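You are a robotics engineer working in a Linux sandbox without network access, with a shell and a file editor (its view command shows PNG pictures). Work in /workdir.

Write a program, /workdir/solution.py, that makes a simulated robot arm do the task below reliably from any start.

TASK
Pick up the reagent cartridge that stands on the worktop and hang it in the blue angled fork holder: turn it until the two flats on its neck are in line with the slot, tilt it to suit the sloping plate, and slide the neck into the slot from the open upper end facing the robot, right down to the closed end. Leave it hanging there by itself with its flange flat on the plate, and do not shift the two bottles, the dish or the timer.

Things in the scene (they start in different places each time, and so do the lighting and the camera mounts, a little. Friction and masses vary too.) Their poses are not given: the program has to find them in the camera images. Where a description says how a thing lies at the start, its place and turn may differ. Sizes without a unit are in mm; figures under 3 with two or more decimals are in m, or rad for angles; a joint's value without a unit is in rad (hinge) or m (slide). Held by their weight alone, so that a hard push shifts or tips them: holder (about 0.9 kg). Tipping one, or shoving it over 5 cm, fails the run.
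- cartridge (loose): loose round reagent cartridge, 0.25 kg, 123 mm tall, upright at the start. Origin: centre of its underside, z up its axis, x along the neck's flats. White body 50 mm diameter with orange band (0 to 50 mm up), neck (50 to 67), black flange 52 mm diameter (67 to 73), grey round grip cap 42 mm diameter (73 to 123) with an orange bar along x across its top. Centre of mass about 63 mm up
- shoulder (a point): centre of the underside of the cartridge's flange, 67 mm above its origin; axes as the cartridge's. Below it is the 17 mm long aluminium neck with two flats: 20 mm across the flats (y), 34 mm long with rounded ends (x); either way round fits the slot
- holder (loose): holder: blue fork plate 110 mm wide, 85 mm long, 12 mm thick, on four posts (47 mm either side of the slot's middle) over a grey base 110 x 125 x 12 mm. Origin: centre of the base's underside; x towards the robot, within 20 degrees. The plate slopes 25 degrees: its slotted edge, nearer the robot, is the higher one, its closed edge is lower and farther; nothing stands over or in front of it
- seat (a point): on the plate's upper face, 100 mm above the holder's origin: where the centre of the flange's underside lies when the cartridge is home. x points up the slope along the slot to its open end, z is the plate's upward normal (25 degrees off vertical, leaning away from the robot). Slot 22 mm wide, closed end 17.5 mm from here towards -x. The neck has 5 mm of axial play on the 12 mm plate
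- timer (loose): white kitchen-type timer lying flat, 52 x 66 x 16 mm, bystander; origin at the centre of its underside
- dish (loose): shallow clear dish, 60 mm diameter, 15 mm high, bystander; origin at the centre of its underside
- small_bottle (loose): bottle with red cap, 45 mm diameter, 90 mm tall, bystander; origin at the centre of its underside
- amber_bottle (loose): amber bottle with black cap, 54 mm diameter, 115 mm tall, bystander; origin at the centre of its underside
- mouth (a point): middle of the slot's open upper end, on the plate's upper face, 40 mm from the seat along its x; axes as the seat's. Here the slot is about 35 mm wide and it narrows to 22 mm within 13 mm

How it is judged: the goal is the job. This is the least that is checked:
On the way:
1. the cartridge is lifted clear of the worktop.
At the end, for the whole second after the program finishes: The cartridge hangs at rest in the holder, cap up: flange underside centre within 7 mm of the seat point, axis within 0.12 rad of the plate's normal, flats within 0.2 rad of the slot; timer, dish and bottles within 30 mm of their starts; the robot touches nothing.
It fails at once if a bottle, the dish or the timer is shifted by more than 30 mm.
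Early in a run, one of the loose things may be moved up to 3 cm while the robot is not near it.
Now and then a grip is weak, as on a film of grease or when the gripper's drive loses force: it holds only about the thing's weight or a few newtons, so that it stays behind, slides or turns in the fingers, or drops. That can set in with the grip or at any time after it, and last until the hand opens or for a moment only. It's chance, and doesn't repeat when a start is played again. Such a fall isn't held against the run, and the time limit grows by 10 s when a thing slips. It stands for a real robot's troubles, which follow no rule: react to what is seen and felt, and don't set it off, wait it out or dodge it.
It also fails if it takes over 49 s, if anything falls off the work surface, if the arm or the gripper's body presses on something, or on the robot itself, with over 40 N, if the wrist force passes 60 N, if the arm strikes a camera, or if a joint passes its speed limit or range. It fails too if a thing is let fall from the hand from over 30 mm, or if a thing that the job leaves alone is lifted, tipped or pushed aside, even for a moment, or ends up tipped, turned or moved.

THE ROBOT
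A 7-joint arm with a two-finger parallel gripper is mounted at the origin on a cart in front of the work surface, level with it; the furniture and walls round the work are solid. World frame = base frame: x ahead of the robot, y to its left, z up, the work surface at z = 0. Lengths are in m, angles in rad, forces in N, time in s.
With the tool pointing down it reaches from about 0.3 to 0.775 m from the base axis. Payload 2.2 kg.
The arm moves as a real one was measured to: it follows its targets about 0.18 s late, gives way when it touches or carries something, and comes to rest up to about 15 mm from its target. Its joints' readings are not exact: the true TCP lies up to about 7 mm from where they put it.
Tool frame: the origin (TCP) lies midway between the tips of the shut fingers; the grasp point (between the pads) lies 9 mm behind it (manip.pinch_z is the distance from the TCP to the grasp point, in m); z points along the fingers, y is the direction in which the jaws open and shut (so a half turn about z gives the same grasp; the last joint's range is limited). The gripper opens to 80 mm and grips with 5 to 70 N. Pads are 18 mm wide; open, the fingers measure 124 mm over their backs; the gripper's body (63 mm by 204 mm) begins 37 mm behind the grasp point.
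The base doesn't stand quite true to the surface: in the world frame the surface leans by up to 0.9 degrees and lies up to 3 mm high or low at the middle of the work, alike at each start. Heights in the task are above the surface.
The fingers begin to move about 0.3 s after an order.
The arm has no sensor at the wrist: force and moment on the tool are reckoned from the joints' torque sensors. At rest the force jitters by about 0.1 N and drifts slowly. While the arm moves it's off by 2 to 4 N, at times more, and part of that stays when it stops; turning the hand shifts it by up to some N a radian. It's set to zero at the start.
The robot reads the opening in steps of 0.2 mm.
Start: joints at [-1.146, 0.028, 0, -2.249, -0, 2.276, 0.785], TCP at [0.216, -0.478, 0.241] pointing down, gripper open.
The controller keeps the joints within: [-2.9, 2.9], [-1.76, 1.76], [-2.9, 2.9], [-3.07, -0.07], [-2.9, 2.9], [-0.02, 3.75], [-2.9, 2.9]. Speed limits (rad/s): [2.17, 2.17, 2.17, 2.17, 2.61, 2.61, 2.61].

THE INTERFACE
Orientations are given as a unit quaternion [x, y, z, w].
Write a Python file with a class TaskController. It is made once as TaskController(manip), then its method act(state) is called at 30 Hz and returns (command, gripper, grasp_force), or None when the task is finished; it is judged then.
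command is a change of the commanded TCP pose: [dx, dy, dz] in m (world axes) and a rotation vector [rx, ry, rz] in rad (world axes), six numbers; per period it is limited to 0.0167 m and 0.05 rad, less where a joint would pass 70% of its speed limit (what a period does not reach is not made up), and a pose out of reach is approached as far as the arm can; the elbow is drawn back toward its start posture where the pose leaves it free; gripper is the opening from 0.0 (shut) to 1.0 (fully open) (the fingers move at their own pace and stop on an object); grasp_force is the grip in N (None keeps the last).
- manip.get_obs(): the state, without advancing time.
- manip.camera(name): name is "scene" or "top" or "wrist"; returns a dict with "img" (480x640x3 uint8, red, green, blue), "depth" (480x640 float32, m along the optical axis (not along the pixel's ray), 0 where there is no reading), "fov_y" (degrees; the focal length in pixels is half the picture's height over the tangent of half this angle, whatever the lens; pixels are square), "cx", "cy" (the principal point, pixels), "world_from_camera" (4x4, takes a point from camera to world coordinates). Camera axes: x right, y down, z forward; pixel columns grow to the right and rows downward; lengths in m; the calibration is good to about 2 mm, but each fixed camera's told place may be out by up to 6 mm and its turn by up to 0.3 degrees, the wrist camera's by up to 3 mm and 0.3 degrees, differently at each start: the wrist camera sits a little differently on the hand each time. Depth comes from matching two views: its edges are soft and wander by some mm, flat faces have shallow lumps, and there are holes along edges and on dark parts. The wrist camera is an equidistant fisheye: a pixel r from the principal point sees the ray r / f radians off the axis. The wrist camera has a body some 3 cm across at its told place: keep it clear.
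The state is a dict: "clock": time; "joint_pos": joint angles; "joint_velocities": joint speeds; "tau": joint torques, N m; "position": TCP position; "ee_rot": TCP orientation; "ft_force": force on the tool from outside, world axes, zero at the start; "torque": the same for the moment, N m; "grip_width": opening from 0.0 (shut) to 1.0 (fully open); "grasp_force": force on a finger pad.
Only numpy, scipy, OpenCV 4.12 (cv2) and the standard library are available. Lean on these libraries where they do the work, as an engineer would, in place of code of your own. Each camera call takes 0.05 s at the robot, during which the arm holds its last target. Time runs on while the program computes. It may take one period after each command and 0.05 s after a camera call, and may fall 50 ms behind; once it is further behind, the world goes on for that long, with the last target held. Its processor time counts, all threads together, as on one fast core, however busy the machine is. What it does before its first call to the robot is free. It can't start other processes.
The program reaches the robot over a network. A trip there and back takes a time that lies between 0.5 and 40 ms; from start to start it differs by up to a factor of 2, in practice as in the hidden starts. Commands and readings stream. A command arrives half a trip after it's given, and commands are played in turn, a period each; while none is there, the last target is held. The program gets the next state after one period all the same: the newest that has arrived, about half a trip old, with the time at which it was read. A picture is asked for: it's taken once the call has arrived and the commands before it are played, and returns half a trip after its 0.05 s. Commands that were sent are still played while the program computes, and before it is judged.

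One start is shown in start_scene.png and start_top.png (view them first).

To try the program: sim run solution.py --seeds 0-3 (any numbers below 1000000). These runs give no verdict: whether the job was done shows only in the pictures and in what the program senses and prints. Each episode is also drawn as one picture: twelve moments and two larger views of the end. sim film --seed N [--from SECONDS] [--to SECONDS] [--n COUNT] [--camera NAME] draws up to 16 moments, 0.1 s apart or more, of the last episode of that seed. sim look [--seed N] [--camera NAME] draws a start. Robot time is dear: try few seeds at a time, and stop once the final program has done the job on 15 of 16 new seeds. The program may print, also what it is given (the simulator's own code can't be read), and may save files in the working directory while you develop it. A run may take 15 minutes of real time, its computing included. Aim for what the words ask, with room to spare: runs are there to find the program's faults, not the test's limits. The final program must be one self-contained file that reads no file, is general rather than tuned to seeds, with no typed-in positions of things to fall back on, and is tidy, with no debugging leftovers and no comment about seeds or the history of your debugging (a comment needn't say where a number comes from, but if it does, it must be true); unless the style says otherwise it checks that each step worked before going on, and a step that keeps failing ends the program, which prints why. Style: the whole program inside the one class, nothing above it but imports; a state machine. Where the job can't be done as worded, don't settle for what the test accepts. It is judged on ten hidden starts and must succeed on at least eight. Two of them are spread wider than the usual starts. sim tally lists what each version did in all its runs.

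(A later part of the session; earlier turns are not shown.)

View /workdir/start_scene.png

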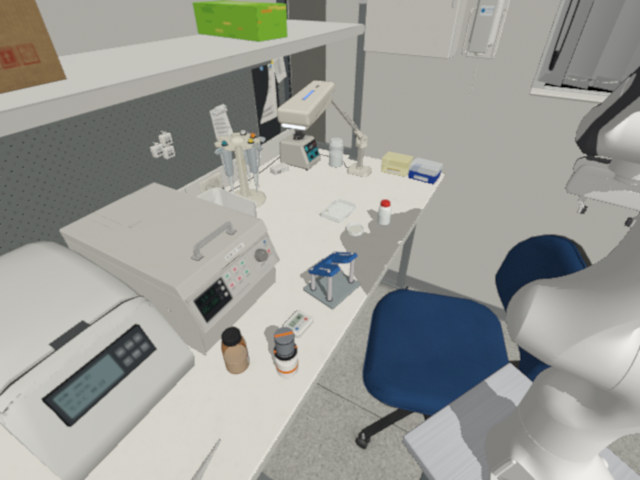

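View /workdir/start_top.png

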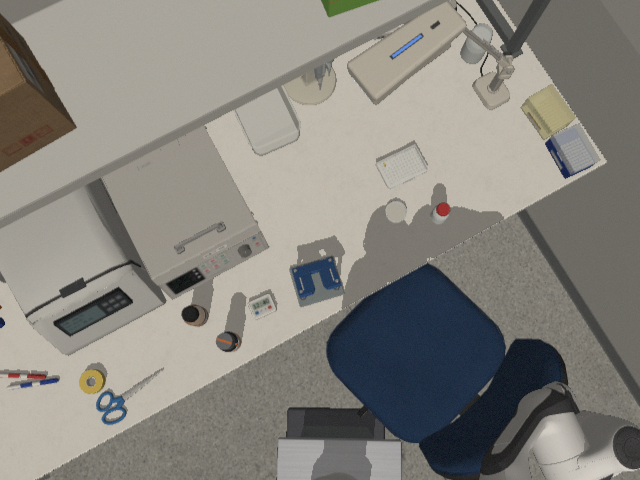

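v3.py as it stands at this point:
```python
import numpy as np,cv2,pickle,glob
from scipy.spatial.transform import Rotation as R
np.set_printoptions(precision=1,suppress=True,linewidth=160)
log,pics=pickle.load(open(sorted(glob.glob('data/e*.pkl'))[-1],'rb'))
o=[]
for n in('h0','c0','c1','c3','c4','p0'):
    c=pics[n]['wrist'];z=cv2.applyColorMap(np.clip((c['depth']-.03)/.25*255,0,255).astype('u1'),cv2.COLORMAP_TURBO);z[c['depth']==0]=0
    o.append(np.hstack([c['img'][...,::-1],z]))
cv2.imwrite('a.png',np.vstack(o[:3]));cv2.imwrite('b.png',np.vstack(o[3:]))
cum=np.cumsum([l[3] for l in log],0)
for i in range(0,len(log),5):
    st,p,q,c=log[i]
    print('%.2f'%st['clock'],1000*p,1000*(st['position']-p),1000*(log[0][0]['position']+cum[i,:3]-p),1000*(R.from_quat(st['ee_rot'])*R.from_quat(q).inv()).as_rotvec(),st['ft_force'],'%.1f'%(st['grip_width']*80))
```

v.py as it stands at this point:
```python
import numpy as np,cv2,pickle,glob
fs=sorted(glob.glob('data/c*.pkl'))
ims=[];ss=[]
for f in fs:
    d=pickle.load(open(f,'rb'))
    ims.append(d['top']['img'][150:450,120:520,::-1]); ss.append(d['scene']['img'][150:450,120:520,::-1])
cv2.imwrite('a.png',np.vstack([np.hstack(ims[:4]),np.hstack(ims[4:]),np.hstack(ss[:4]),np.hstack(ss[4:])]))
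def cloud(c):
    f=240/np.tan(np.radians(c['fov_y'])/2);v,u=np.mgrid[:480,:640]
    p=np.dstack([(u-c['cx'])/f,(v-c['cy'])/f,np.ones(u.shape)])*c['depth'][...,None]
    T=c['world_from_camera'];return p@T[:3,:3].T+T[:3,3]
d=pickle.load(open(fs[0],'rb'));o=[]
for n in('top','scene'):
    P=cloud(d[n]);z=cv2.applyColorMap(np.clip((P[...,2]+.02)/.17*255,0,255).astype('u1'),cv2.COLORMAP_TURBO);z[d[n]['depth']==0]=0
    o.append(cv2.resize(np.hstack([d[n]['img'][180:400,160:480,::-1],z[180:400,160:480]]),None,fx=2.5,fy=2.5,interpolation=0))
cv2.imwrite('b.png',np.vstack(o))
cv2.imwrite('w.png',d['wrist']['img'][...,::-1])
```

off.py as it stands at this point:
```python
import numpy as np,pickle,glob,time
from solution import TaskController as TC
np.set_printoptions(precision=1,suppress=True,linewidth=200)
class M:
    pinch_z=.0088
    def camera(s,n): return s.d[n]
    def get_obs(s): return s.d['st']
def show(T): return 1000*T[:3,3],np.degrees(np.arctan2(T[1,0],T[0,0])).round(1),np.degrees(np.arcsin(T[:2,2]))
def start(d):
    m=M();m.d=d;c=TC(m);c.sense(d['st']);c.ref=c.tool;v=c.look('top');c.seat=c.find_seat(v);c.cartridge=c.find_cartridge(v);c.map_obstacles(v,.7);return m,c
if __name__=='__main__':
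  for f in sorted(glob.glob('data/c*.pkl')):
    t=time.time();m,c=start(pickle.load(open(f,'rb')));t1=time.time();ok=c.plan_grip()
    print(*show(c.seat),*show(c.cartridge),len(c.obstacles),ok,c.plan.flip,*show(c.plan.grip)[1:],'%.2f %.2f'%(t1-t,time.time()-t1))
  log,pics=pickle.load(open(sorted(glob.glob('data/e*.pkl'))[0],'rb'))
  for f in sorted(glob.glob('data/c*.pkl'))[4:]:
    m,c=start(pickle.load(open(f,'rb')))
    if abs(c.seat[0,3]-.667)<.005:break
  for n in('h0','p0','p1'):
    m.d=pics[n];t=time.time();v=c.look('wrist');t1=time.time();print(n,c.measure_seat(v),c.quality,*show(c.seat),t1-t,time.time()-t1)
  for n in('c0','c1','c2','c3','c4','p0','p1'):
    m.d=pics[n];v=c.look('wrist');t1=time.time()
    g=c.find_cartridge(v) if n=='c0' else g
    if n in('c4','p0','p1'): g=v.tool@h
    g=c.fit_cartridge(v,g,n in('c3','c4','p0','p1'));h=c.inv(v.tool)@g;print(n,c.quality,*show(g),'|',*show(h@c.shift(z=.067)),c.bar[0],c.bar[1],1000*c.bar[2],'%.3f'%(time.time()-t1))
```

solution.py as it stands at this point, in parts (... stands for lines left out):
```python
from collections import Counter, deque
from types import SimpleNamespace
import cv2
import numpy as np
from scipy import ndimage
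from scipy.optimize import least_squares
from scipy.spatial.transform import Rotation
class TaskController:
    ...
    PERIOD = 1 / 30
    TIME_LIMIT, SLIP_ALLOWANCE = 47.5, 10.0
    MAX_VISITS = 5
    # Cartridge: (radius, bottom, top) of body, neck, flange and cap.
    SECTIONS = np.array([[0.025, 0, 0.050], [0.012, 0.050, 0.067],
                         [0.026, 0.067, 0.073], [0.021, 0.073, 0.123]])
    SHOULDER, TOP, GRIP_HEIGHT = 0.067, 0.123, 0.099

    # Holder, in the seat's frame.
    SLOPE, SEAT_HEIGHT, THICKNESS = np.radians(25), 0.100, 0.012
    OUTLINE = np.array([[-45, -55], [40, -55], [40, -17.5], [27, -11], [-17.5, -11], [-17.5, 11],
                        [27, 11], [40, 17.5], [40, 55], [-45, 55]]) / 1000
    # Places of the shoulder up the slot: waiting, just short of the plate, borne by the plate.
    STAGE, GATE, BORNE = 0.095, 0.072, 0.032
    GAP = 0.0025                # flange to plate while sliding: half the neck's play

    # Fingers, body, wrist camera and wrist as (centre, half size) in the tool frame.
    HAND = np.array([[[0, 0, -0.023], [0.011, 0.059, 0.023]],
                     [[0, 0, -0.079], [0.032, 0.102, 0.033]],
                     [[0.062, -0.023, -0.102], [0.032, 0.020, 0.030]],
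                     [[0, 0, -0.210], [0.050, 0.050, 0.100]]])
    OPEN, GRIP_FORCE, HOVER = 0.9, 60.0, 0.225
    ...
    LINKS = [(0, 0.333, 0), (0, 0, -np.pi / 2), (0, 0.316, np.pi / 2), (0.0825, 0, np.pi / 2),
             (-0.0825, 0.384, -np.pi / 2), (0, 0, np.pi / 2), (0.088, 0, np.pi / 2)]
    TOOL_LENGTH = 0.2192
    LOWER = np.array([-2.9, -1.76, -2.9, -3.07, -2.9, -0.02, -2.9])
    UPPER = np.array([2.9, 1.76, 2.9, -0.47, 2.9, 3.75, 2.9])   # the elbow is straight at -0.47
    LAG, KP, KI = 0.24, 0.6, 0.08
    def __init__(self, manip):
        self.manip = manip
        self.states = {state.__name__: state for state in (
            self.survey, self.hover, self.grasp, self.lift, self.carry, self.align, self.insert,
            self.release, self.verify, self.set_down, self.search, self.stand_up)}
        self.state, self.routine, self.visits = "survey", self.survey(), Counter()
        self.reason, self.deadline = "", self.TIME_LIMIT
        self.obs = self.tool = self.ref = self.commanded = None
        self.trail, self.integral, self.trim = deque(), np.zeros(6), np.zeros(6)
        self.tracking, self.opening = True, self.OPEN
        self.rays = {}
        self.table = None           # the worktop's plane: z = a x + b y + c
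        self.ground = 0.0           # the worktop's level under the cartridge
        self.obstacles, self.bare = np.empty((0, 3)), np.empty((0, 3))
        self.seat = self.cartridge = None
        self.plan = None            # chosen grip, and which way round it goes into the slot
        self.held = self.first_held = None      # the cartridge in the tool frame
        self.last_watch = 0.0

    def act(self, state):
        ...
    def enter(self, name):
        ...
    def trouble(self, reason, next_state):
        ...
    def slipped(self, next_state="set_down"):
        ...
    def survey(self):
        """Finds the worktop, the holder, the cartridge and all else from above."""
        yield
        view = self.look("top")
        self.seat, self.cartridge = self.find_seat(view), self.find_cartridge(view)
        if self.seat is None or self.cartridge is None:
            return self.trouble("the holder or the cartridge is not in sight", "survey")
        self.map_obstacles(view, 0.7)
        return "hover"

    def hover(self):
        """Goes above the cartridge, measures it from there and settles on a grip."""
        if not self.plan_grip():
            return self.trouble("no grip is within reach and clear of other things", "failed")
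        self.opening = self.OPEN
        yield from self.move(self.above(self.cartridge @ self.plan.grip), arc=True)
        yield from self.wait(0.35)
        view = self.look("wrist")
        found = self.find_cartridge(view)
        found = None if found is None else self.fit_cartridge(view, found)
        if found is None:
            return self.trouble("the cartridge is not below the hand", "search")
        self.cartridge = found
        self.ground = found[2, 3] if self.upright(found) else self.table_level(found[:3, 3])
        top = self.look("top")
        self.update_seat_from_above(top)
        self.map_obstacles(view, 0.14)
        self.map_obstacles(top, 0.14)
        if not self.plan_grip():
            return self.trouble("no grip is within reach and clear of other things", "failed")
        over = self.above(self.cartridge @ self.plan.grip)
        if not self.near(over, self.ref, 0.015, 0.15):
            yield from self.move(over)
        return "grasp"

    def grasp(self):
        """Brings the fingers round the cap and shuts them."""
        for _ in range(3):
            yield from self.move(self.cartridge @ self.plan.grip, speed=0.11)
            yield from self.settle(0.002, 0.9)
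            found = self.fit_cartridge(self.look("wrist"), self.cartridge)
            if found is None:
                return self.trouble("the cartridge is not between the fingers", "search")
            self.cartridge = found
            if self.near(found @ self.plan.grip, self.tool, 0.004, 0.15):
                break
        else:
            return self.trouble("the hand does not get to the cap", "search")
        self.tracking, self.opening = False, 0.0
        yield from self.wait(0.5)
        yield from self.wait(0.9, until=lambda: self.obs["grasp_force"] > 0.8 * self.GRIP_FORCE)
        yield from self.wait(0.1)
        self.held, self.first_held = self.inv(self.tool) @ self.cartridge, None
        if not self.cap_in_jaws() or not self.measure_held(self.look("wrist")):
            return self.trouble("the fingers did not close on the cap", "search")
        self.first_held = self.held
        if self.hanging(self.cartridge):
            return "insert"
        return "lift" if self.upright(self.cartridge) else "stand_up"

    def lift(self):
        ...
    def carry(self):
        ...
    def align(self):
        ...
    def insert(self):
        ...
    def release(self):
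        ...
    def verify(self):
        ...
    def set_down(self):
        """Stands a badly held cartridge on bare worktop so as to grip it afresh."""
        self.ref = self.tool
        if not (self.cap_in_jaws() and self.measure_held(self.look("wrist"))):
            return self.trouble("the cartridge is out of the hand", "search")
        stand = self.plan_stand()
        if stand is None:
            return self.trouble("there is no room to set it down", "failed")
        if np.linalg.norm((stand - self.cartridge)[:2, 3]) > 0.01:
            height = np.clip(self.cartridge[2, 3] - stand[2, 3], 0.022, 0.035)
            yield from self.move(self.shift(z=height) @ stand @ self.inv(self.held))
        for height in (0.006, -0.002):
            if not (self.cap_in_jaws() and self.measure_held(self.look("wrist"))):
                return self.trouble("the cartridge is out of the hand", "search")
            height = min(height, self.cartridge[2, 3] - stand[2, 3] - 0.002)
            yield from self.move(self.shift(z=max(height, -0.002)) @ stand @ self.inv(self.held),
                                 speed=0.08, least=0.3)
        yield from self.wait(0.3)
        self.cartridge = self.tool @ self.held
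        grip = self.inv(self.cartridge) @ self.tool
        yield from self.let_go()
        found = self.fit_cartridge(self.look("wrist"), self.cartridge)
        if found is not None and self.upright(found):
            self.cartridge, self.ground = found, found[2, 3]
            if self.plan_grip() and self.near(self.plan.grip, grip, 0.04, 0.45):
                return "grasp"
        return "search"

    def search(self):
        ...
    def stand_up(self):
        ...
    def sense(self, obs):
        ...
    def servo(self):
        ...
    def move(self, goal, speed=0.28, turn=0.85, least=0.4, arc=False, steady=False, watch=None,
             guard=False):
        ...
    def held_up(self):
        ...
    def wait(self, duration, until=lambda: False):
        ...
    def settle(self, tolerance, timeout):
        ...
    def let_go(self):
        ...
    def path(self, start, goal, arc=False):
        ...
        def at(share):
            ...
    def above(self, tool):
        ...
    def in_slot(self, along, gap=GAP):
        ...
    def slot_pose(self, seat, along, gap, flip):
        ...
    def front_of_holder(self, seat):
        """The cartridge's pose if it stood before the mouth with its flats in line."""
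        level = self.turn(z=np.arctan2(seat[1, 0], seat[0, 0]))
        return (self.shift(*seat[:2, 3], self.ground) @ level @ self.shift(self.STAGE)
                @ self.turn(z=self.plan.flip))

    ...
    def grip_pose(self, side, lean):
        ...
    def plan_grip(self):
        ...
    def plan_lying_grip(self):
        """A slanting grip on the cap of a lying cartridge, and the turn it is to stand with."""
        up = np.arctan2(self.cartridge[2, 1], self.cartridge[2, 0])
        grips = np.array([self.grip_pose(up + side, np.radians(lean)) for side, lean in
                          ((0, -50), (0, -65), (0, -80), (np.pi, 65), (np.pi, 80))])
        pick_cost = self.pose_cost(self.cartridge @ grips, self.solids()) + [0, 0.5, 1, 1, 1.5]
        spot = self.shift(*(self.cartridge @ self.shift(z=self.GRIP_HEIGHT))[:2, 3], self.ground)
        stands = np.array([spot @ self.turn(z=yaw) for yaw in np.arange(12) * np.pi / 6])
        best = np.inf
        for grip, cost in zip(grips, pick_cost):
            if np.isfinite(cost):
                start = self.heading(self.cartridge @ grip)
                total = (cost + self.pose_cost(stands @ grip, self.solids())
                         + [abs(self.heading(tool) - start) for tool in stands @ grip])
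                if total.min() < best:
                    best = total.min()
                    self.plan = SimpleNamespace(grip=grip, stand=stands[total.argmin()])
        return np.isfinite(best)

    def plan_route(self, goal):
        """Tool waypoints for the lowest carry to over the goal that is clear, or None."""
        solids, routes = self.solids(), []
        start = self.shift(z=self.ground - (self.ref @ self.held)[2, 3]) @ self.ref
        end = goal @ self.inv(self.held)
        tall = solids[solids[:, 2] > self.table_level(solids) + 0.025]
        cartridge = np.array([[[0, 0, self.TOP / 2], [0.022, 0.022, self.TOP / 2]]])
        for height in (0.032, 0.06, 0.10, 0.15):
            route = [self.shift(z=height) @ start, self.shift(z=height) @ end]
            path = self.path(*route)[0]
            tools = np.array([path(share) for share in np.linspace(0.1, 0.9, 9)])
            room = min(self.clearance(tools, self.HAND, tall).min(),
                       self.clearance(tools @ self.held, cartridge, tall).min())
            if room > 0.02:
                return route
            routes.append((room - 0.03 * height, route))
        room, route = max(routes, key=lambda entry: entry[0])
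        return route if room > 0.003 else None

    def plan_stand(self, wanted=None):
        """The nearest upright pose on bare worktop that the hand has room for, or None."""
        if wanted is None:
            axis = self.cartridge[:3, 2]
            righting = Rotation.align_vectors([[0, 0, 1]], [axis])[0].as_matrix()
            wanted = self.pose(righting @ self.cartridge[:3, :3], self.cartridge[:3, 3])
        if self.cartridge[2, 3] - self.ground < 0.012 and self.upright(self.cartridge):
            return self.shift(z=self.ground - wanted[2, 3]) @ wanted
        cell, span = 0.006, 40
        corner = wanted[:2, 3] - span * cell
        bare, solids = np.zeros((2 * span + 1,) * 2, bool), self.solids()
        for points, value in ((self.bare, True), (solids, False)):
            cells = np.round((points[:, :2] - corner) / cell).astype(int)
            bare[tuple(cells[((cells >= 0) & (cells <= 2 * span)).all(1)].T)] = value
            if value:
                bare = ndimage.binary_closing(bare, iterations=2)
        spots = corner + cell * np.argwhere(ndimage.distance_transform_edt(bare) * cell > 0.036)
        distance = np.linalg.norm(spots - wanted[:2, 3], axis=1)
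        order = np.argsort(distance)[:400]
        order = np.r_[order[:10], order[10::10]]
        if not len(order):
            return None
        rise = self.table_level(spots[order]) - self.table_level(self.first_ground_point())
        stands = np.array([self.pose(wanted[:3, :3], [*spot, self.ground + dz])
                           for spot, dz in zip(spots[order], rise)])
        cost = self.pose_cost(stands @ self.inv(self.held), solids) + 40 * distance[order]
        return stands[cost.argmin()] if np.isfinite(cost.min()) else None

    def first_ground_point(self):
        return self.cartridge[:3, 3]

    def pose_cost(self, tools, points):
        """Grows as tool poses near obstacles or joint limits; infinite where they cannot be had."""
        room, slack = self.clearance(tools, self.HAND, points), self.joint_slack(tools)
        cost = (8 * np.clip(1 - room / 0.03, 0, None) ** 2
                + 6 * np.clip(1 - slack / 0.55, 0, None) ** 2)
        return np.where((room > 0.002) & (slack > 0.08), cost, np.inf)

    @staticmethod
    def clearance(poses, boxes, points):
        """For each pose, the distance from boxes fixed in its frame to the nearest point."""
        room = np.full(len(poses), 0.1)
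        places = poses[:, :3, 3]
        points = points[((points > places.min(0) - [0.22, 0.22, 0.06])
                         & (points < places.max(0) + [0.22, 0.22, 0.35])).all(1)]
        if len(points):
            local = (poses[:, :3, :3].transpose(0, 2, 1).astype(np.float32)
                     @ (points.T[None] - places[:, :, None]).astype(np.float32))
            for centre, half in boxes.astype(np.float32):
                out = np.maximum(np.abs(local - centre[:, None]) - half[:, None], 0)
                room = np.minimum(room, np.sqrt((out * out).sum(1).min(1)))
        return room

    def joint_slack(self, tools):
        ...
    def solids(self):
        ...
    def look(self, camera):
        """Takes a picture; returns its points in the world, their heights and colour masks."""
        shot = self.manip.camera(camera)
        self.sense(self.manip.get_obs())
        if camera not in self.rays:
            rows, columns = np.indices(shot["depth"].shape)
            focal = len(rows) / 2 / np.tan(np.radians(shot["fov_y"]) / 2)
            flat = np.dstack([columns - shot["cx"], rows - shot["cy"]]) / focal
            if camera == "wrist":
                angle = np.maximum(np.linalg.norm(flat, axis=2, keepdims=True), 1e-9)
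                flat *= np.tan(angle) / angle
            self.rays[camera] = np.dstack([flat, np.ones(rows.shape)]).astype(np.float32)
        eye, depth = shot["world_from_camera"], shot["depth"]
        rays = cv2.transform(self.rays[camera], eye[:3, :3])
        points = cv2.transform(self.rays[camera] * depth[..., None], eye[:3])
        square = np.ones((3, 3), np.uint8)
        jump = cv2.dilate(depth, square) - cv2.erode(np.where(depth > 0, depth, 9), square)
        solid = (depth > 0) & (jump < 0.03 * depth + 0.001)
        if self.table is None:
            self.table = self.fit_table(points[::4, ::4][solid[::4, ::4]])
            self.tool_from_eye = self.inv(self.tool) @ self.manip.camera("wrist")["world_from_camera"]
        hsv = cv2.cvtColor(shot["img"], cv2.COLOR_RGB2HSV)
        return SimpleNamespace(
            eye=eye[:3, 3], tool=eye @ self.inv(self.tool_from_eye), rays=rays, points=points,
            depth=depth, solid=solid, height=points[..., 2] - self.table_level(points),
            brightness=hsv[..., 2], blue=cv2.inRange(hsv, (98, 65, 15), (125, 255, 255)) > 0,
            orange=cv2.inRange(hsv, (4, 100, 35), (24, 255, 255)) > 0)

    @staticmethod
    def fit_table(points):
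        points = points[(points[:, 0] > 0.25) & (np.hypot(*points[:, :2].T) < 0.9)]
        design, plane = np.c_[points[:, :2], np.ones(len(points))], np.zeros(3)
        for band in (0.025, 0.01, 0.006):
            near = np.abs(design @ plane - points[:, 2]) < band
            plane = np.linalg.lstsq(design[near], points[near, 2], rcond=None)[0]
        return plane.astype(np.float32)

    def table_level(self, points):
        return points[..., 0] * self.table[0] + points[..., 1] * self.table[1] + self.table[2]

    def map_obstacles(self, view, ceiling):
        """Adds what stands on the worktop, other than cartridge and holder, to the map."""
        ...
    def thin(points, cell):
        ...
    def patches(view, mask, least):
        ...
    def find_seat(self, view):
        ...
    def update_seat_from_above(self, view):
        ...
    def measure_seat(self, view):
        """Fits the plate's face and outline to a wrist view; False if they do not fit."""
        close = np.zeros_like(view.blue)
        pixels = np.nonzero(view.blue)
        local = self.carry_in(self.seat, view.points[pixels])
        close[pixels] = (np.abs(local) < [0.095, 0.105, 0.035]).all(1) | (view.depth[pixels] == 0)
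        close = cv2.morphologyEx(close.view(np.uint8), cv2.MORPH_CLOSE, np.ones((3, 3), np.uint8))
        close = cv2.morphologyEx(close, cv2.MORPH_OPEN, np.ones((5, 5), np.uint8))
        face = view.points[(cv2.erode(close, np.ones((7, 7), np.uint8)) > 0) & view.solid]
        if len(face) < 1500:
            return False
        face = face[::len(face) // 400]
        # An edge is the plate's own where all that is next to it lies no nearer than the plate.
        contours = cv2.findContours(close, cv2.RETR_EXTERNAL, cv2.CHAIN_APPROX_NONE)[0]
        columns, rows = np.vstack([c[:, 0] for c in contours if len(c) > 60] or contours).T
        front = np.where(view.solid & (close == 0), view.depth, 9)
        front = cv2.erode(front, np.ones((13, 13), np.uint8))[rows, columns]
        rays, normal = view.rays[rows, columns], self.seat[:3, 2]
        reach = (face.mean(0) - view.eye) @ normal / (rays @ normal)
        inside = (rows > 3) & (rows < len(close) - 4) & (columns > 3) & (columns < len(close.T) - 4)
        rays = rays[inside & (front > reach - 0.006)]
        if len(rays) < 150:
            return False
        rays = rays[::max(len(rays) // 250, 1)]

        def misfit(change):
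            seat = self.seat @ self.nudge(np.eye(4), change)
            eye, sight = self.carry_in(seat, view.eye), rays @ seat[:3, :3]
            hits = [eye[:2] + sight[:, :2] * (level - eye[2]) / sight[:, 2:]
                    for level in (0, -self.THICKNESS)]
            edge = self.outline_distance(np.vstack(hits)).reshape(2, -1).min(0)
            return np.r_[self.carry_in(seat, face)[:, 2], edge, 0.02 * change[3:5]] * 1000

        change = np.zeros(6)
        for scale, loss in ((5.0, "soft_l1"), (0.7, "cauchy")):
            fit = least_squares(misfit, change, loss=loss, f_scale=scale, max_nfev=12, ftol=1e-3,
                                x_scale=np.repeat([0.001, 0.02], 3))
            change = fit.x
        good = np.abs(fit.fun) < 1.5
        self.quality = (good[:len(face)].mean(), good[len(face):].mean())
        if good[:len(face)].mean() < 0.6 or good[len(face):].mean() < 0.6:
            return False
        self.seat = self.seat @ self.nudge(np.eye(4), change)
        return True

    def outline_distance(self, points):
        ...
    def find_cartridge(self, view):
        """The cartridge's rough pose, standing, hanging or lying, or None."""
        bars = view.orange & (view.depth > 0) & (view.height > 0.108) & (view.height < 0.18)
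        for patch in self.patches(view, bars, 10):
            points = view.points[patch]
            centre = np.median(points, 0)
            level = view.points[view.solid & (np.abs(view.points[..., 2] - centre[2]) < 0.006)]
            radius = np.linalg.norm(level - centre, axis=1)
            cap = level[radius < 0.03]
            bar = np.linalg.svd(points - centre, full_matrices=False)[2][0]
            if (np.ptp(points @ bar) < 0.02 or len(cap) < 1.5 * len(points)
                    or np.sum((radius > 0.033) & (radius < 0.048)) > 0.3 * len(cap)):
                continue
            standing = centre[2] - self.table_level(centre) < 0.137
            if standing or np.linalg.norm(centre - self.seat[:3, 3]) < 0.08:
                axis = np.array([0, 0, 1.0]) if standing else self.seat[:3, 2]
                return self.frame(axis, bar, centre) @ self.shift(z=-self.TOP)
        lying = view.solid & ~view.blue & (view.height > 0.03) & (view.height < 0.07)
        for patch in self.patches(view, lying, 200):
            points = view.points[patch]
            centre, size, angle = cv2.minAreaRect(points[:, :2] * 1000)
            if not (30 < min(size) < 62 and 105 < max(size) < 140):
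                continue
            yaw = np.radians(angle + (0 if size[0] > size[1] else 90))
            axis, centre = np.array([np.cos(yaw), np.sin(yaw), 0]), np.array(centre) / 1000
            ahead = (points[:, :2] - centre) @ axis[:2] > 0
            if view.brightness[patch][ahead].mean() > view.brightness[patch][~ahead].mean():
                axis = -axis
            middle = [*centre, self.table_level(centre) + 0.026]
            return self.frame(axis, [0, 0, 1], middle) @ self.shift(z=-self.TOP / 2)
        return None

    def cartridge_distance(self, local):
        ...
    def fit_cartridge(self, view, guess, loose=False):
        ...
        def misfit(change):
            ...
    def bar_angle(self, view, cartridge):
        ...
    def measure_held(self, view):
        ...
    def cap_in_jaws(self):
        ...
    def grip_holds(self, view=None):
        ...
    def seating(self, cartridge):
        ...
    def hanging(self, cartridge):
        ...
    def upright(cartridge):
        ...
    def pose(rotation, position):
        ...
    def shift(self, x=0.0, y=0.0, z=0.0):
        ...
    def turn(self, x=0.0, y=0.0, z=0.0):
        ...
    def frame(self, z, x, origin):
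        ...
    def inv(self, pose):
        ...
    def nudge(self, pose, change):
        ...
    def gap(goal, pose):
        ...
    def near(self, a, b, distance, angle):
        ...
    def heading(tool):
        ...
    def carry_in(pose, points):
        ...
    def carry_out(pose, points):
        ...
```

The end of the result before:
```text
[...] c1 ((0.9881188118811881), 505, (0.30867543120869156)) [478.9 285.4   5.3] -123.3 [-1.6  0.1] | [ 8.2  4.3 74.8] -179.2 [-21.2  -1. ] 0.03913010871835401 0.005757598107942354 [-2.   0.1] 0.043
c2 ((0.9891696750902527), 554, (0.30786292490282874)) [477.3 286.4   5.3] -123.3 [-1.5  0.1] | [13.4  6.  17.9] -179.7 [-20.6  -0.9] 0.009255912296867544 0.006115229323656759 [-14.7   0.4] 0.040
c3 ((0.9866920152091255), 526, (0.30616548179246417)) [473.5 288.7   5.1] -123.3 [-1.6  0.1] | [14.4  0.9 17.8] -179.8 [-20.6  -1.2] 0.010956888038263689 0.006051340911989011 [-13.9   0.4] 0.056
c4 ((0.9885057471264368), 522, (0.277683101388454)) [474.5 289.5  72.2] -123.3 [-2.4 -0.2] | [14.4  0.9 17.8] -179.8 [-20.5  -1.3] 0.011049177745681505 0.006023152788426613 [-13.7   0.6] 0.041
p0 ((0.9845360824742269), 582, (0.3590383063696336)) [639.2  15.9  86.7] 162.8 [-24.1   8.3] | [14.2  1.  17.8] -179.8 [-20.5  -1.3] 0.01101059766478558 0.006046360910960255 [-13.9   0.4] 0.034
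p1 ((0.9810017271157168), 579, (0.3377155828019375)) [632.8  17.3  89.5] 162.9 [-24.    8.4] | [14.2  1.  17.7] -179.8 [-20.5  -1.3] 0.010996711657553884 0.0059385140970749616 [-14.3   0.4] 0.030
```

```bash
cd /workdir; cat > off2.py <<'E'
from off import *
import cv2
log,pics=pickle.load(open(sorted(glob.glob('data/e*.pkl'))[0],'rb'))
for f in sorted(glob.glob('data/c*.pkl'))[4:]:
    m,c=start(pickle.load(open(f,'rb')))
    if abs(c.seat[0,3]-.667)<.005:break
print(c.table)
m.d=pics['c0'];print(show(c.find_seat(c.look('top'))))
ims=[]
for n in('h0','p0'):
    m.d=pics[n];v=c.look('wrist');c.measure_seat(v);c.measure_seat(v);print(show(c.seat),c.quality)
    e=c.carry_in(c.seat,v.eye);s=v.rays@c.seat[:3,:3];h=(e[:2]+s[...,:2]*-e[2]/s[...,2:])*1000
    g=np.zeros((700,700,3),'u1');w=pics[n]['wrist'];f=240/np.tan(np.radians(w['fov_y'])/2)
    X,Y=np.mgrid[-70:70:.2,-70:70:.2]/1000;p=c.carry_in(w['world_from_camera'],c.carry_out(c.seat,np.dstack([X,Y,0*X])));r=np.hypot(p[...,0],p[...,1]);a=np.arctan2(r,p[...,2])*f/r
    mx,my=(p[...,0]*a+w['cx']).astype('f4'),(p[...,1]*a+w['cy']).astype('f4')
    g=cv2.remap(w['img'][...,::-1],mx,my,1);cv2.polylines(g,[((c.OUTLINE[:,::-1]*1000+70)*5).astype('i4')],True,(0,255,255))
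    z=cv2.remap(c.carry_in(c.seat,v.points)[...,2].astype('f4'),mx,my,0);z=cv2.applyColorMap(np.clip(z/.004*128+128,0,255).astype('u1'),cv2.COLORMAP_TURBO)
    ims.append(np.hstack([g,z]))
cv2.imwrite('a.png',np.vstack(ims))
E
OMP_NUM_THREADS=1 python3 off2.py | sed 's/np.float..//g'
```

View /workdir/a.png

```text
[ 0.  0. -0.]
(array([689.2,  16. ,  96.8]), (168.8), array([24.5, -4.7]))
(array([691.1,   8. , 106.7]), (168.8), array([23.4, -4. ])) ((0.9676616915422885), (0.5919117647058824))
(array([690.2,  10.8, 107.7]), (169.3), array([23.6, -4. ])) ((0.9454094292803971), (0.6748251748251748))
```

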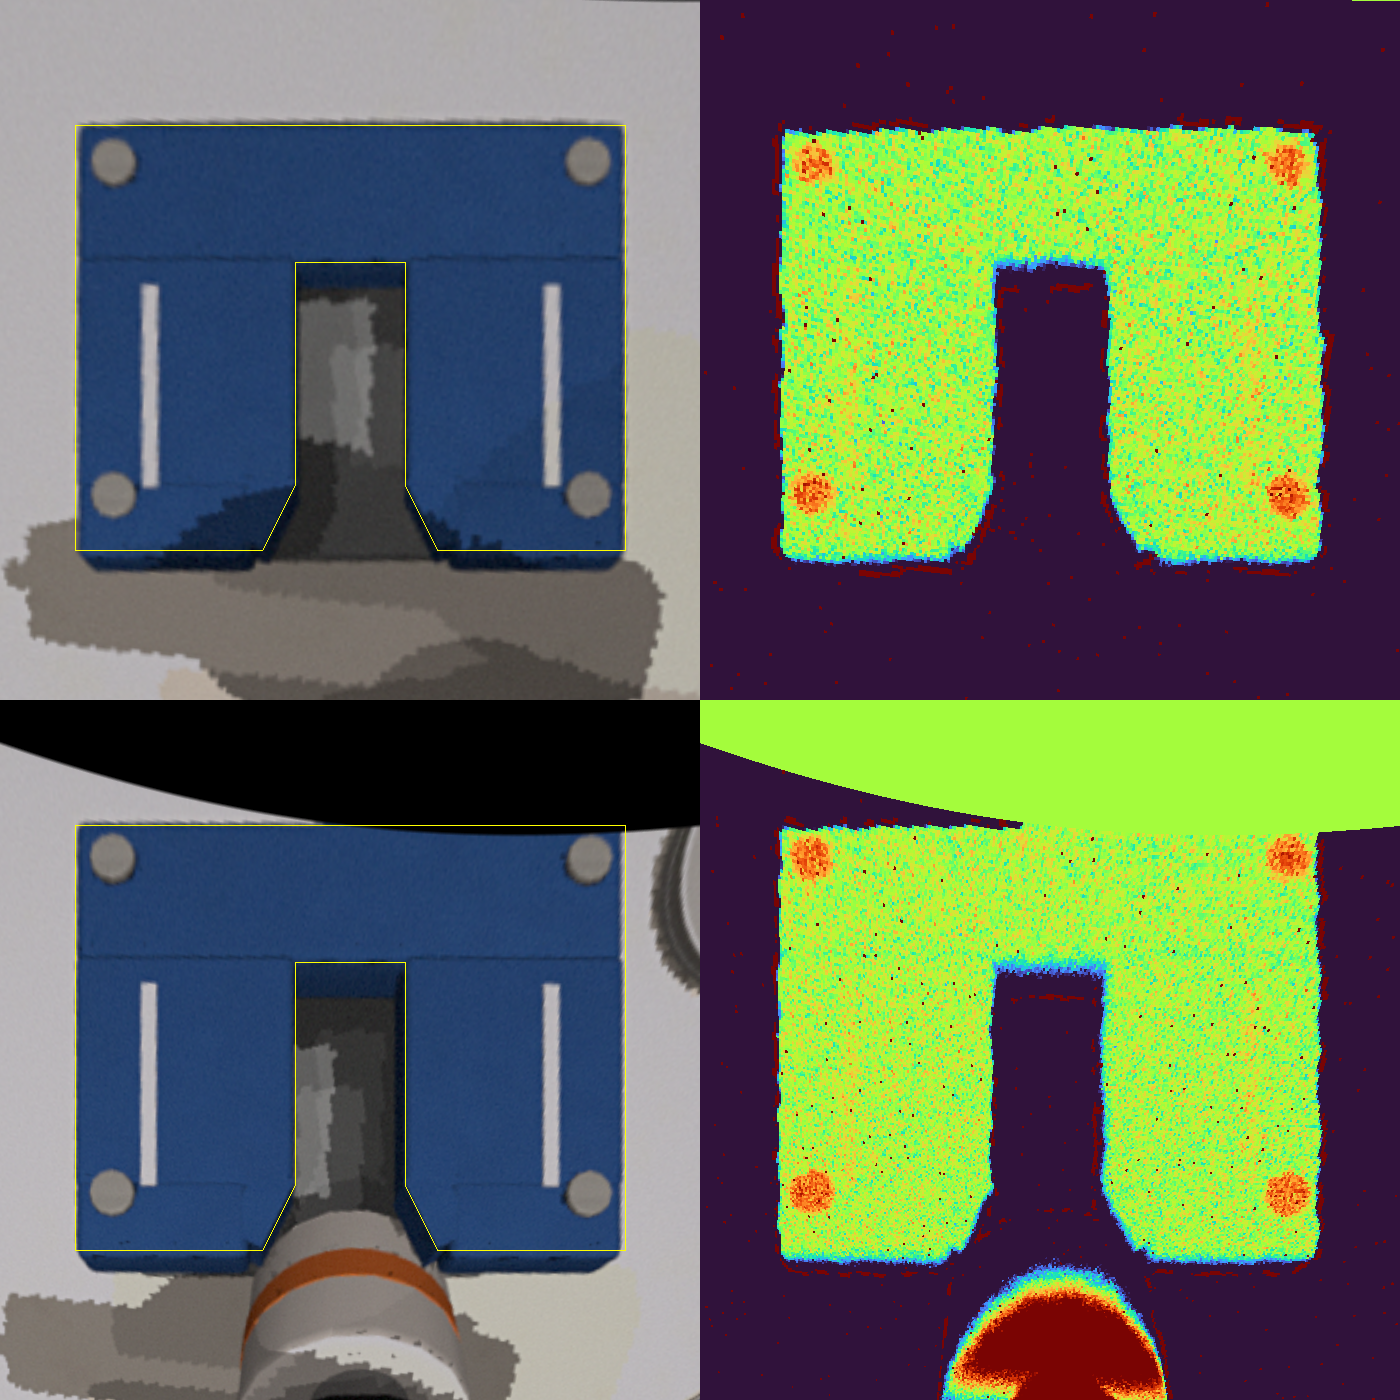

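```bash
cd /workdir; cat > p1.py <<'E'
s=open('solution.py').read()
def rep(a,b,n=1):
    global s
    assert s.count(a)>=1,a
    s=s.replace(a,b)
rep('''        self.table = None           # the worktop's plane: z = a x + b y + c
        self.ground = 0.0           # the worktop's level under the cartridge
''','''        self.table = np.zeros(3)    # the worktop's plane: z = a x + b y + c
        self.tool_from_eye = None
''')
rep('''        yield
        view = self.look("top")
''','''        yield
        self.tool_from_eye = self.inv(self.tool) @ self.manip.camera("wrist")["world_from_camera"]
        view = self.look("top")
        self.table = view.table
''')
rep('''        self.ground = found[2, 3] if self.upright(found) else self.table_level(found[:3, 3])
''','')
rep("self.cartridge, self.ground = found, found[2, 3]","self.cartridge = found")
rep('''        return (self.shift(*seat[:2, 3], self.ground) @ level @ self.shift(self.STAGE)
                @ self.turn(z=self.plan.flip))''','''        return self.grounded(self.shift(*seat[:3, 3]) @ level @ self.shift(self.STAGE)
                             @ self.turn(z=self.plan.flip))

    def grounded(self, pose):
        return self.shift(z=self.table_level(pose[:3, 3]) - pose[2, 3]) @ pose''')
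rep("self.shift(*(self.cartridge @ self.shift(z=self.GRIP_HEIGHT))[:2, 3], self.ground)","self.grounded(self.shift(*(self.cartridge @ self.shift(z=self.GRIP_HEIGHT))[:3, 3]))")
rep("self.shift(z=self.ground - (self.ref @ self.held)[2, 3]) @ self.ref","self.grounded(self.ref @ self.held) @ self.inv(self.held)")
rep('''        if self.cartridge[2, 3] - self.ground < 0.012 and self.upright(self.cartridge):
            return self.shift(z=self.ground - wanted[2, 3]) @ wanted
''','''        wanted = self.grounded(wanted)
        if self.upright(self.cartridge) and self.cartridge[2, 3] - wanted[2, 3] < 0.012:
            return wanted
''')
rep('''        rise = self.table_level(spots[order]) - self.table_level(self.first_ground_point())
        stands = np.array([self.pose(wanted[:3, :3], [*spot, self.ground + dz])
                           for spot, dz in zip(spots[order], rise)])
''','''        stands = np.array([self.pose(wanted[:3, :3], [*spot, self.table_level(spot)])
                           for spot in spots[order]])
''')
rep('''    def first_ground_point(self):
        return self.cartridge[:3, 3]

''','')
rep('''        if self.table is None:
            self.table = self.fit_table(points[::4, ::4][solid[::4, ::4]])
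            self.tool_from_eye = self.inv(self.tool) @ self.manip.camera("wrist")["world_from_camera"]
''','''        table = self.fit_table(points[::6, ::6][solid[::6, ::6]])
        if camera == "wrist":
            self.table = table
        height = cv2.transform(points, np.array([[-table[0], -table[1], 1, -table[2]]]))
''')
rep("depth=depth, solid=solid, height=points[..., 2] - self.table_level(points),","depth=depth, solid=solid, table=table, height=height,")
rep('''    @staticmethod
    def fit_table(points):
        points = points[(points[:, 0] > 0.25) & (np.hypot(*points[:, :2].T) < 0.9)]
        design, plane = np.c_[points[:, :2], np.ones(len(points))], np.zeros(3)
        for band in (0.025, 0.01, 0.006):
            near = np.abs(design @ plane - points[:, 2]) < band
            plane = np.linalg.lstsq(design[near], points[near, 2], rcond=None)[0]
        return plane.astype(np.float32)
''','''    def fit_table(self, points):
        """The worktop's plane as this view has it; the last one if too little of it shows."""
        points = points[(points[:, 0] > 0.25) & (np.hypot(*points[:, :2].T) < 0.9)]
        design, plane = np.c_[points[:, :2], np.ones(len(points))], self.table
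        for band in (0.025, 0.01, 0.005):
            near = np.abs(design @ plane - points[:, 2]) < band
            if near.sum() < 400:
                return self.table
            plane = np.linalg.lstsq(design[near], points[near, 2], rcond=None)[0]
        return plane
''')
rep("standing = centre[2] - self.table_level(centre) < 0.137","standing = np.median(view.height[patch]) < 0.137")
rep('''        close = cv2.morphologyEx(close, cv2.MORPH_OPEN, np.ones((5, 5), np.uint8))
        face = view.points[(cv2.erode(close, np.ones((7, 7), np.uint8)) > 0) & view.solid]
''','''        face = view.points[(cv2.erode(close, np.ones((7, 7), np.uint8)) > 0) & view.solid]
''')
rep('''        contours = cv2.findContours(close, cv2.RETR_EXTERNAL, cv2.CHAIN_APPROX_NONE)[0]
        columns, rows = np.vstack([c[:, 0] for c in contours if len(c) > 60] or contours).T
''','''        contours = cv2.findContours(close, cv2.RETR_EXTERNAL, cv2.CHAIN_APPROX_NONE)[0]
        contours = [c for c in contours if cv2.contourArea(c) > 800] or contours
        cv2.drawContours(close, contours, -1, 1, cv2.FILLED)
        columns, rows = np.vstack(contours)[:, 0].T
''')
rep('''    OUTLINE = np.array([[-45, -55], [40, -55], [40, -17.5], [27, -11], [-17.5, -11], [-17.5, 11],
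                        [27, 11], [40, 17.5], [40, 55], [-45, 55]]) / 1000
''','')
open('solution.py','w').write(s)
E
python3 p1.py
sed -i "s/c.ref=c.tool;v=c.look('top');/c.ref=c.tool;c.tool_from_eye=c.inv(c.tool)@d['wrist']['world_from_camera'];v=c.look('top');c.table=v.table;/; s/-.667)<.005/-.664)<.002/" off.py; OMP_NUM_THREADS=1 python3 off.py | sed 's/np.float..//g' | tail -10
cat > dbg_tail.py <<'E'


import pickle, time
Base = TaskController
np.set_printoptions(precision=1, suppress=True, linewidth=200)
class TaskController(Base):
    def __init__(s, m):
        s.log=[]; s.pics=[]; s.id=int(time.time()*1000)%10**8
        class W:
            pinch_z=m.pinch_z; get_obs=staticmethod(m.get_obs)
            def camera(_,n):
                c=m.camera(n); s.pics.append((s.state,n,s.obs,c,s.seat,s.cartridge,s.held)); return c
        super().__init__(W())
    def act(s, st):
        s.inject(st)
        try: o=super().act(st)
        except Exception:
            import traceback; print(traceback.format_exc()); o=None
        s.log.append((s.state,st,s.ref,s.trail[0][1] if s.trail else s.ref,s.trim,s.seat,s.held))
        if o is None:
            print('id',s.id); pickle.dump((s.log,s.pics),open('data/r%d.pkl'%s.id,'wb'))
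        return s.alter(o)
    def inject(s,st): pass
    def alter(s,o): return o
    def enter(s,n):
        x=''
        if s.state=='hover' and s.plan is not None:
            g=s.plan.grip; x='seat %s cart %s lean %.0f heading %.0f'%(1000*s.seat[:3,3],1000*s.cartridge[:3,3],np.degrees(np.arccos(-g[2,2])),np.degrees(s.heading(s.cartridge@g)))
            if hasattr(s.plan,'flip'):
                h=s.slot_pose(s.seat,0,0,s.plan.flip)@g;T=np.array([s.cartridge@g,h]); x+=' -> %.0f room %s slack %s'%(np.degrees(s.heading(h)),1000*s.clearance(T,s.HAND,s.obstacles),s.joint_slack(T))
        if s.state in('grasp','carry') and s.held is not None: x='held %s z %.1f seat %s'%(1000*(s.held@s.shift(z=s.GRIP_HEIGHT))[:3,3],1000*(s.cartridge[2,3]-s.table_level(s.cartridge[:3,3])),1000*s.seat[:3,3])
        if s.state in('align','insert','verify'):
            o,t,w=s.seating(s.cartridge); x='seating %s tilt %.3f twist %.3f seat %s'%(1000*o,t,w,1000*s.seat[:3,3])
        print('%5.1f %s>%s %s'%(s.obs['clock'],s.state,n,x))
        return super().enter(n)
    def fit_cartridge(s,*a,**k):
        r=super().fit_cartridge(*a,**k)
        if r is None: print('   cart fit failed',getattr(s,'quality',0))
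        return r
    def measure_seat(s,v):
        s.quality=None;r=super().measure_seat(v)
        if not r or min(s.quality)<.8: print('   seat fit',r,s.quality)
        return r
    def grip_holds(s,v=None):
        r=super().grip_holds(v)
        if not r: print('   grip: w %.1f F %.1f'%(80*s.obs['grip_width'],s.obs['grasp_force']),1000*s.gap(s.held@s.shift(z=.099),s.first_held@s.shift(z=.099)))
        return r
E
cat > go.sh <<'E'
cat solution.py dbg_tail.py $2 > dbg.py; sim run dbg.py --seeds $1 | sed 's/np.float..//g; s/(forces smoothed.*limit)//'
E
bash go.sh 0-1
```

```text
h0 True ((0.9552238805970149), (0.9435483870967742)) [691.1   8.  106.6] 168.8 [23.6 -3.9] 0.0747227668762207 0.07987666130065918
p0 True ((0.9379652605459057), (0.9100346020761245)) [690.2  10.8 107.7] 169.3 [23.5 -4. ] 0.014047861099243164 0.05690169334411621
p1 True ((0.928395061728395), (0.914396887159533)) [690.5  10.8 107.7] 169.1 [23.3 -4. ] 0.014017343521118164 0.05424070358276367
c0 ((0.9779005524861878), 724, (0.40073429528869436)) [478.5 285.    5.7] -123.6 [-1.2  0.3] | [  2.7   6.9 128.4] -178.6 [-0.4 -1.1] 0.03805635893582132 0.005751613641734746 [-0.7 -0.5] 0.057
c1 ((0.9954614220877458), 661, (0.3173696206349025)) [478.9 285.4   5.3] -123.3 [-1.5  0.1] | [ 8.3  4.4 74.8] -179.2 [-21.1  -1. ] 0.03909708990239795 0.00575879204819271 [-1.9  0. ] 0.034
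c2 ((0.9834254143646409), 543, (0.3069292768105685)) [477.3 286.5   5.3] -123.3 [-1.6 -0. ] | [13.4  6.  17.8] -179.7 [-20.8  -0.8] 0.00929695652957946 0.006102979955530226 [-15.1   0.3] 0.042
c3 ((0.9883720930232558), 516, (0.30560851459965865)) [473.5 288.7   5.2] -123.3 [-1.6  0.1] | [14.4  0.9 17.7] -179.8 [-20.6  -1.2] 0.01096689833676742 0.006034734179651467 [-14.    0.5] 0.050
c4 ((0.9885057471264368), 522, (0.2776831403158639)) [474.5 289.5  72.2] -123.3 [-2.4 -0.2] | [14.4  0.9 17.8] -179.8 [-20.5  -1.3] 0.011049177653488031 0.006023152867198735 [-13.7   0.6] 0.037
p0 ((0.9845360824742269), 582, (0.35903830638070455)) [639.2  15.9  86.7] 162.8 [-24.1   8.3] | [14.2  1.  17.8] -179.8 [-20.5  -1.3] 0.011010598080474556 0.006046361143967092 [-13.9   0.4] 0.037
p1 ((0.9810017271157168), 579, (0.34015393929737875)) [632.8  17.2  89.5] 162.9 [-24.    8.4] | [14.3  1.  17.7] -179.8 [-20.5  -1.3] 0.01100112326970513 0.005939149455992786 [-14.3   0.4] 0.033
seed 0: stopped at 22.56 s: the program stopped with an error, or used up its computing time (22.56 s, 0.05 s of it while the program computed)
  peaks : {'wrist_N': 4.31, 'joint_speed': 0.67}
  printed:
    Traceback (most recent call last):
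      File "/workdir/dbg.py", line 919, in act
        print('id',s.id); pickle.dump((s.log,s.pics),open('data/r%d.pkl'%s.id,'wb'))
                          ~~~~~~~~~~~^^^^^^^^^^^^^^^^^^^^^^^^^^^^^^^^^^^^^^^^^^^^^^^
    OSError: [Errno 27] File too large
      0.2 survey>hover 
      4.0 hover>grasp seat [624.8 -34.5 100.2] cart [459.7 209.3   6.5] lean 25 heading 42 -> -18 room [ 74.5 100. ] slack [0.5 1.2]
      8.8 grasp>lift held [  0.1   2.5 -10.2] z -0.4 seat [624.8 -34.5 100.2]
      9.6 lift>carry 
       seat fit True ((0.7733990147783252), (0.6971830985915493))
     12.1 carry>align held [  0.3   2.6 -10.1] z 53.5 seat [625.8 -36.4 107.5]
       seat fit True ((0.8891625615763546), (0.7527472527472527))
    14.8 s, align: the neck is not in line with the slot
     14.8 align>align seating [104.  -53.4  -9.9] tilt 0.067 twist 0.330 seat [626.1 -42.6 108.2]
       seat fit True ((0.8820638820638821), (0.7161716171617162))
    16.7 s, align: the neck is not in line with the slot
     16.7 align>align seating [104.5 -55.4 -10. ] tilt 0.064 twist 0.326 seat [626.1 -42.5 108.3]
       seat fit True ((0.9079601990049752), (0.7012195121951219))
    18.7 s, align: the neck is not in line with the slot
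     18.7 align>align seating [103.6 -56.1  -9.6] tilt 0.062 twist 0.327 seat [626.1 -42.5 108.3]
       seat fit True ((0.8886138613861386), (0.7346278317152104))
    20.6 s, align: the neck is not in line with the slot
     20.6 align>align seating [104.9 -55.2  -9.7] tilt 0.064 twist 0.324 seat [626.1 -42.4 108.3]
       seat fit True ((0.8706467661691543), (0.7156862745098039))
    22.6 s, align: the neck is not in line with the slot
     22.6 align>align seating [103.5 -54.1  -9.9] tilt 0.060 twist 0.322 seat [626.1 -42.5 108.3]
    Stopped: state 'align' keeps failing: the neck is not in line with the slot.
    id 17500286
seed 1: ran (20.94 s, 0.11 s of it while the program computed)
  peaks : {'wrist_N': 4.04, 'joint_speed': 0.61}
  printed:
      0.2 survey>hover 
      4.6 hover>grasp seat [511.6 122.7 104. ] cart [355.2 326.9   5.6] lean 12 heading 1 -> 18 room [41.3 32.4] slack [0.5 1. ]
      8.7 grasp>lift held [ -0.3  -0.6 -11.5] z 0.3 seat [511.6 122.7 104. ]
      9.5 lift>carry 
       seat fit True ((0.891358024691358), (0.7124600638977636))
     12.0 carry>align held [ -0.4  -0.7 -11.5] z 31.1 seat [520.9 114.2 106.5]
     14.5 align>insert seating [75.3  0.2  2.3] tilt 0.004 twist 0.001 seat [521.8 110.4 105.9]
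     17.7 insert>release seating [18.3  0.5  1.9] tilt 0.004 twist 0.003 seat [521.8 110.4 105.9]
     19.5 release>verify 
    Traceback (most recent call last):
      File "/workdir/dbg.py", line 914, in act
        try: o=super().act(st)
               ~~~~~~~~~~~^^^^
      File "/workdir/dbg.py", line 82, in act
        next(self.routine)
        ~~~~^^^^^^^^^^^^^^
    TypeError: 'str' object is not an iterator
    
    id 17500302
seed 0 drawn, picture: /workdir/pics/film_11_0.png
seed 1 drawn, picture: /workdir/pics/film_11_1.png
2 run
```

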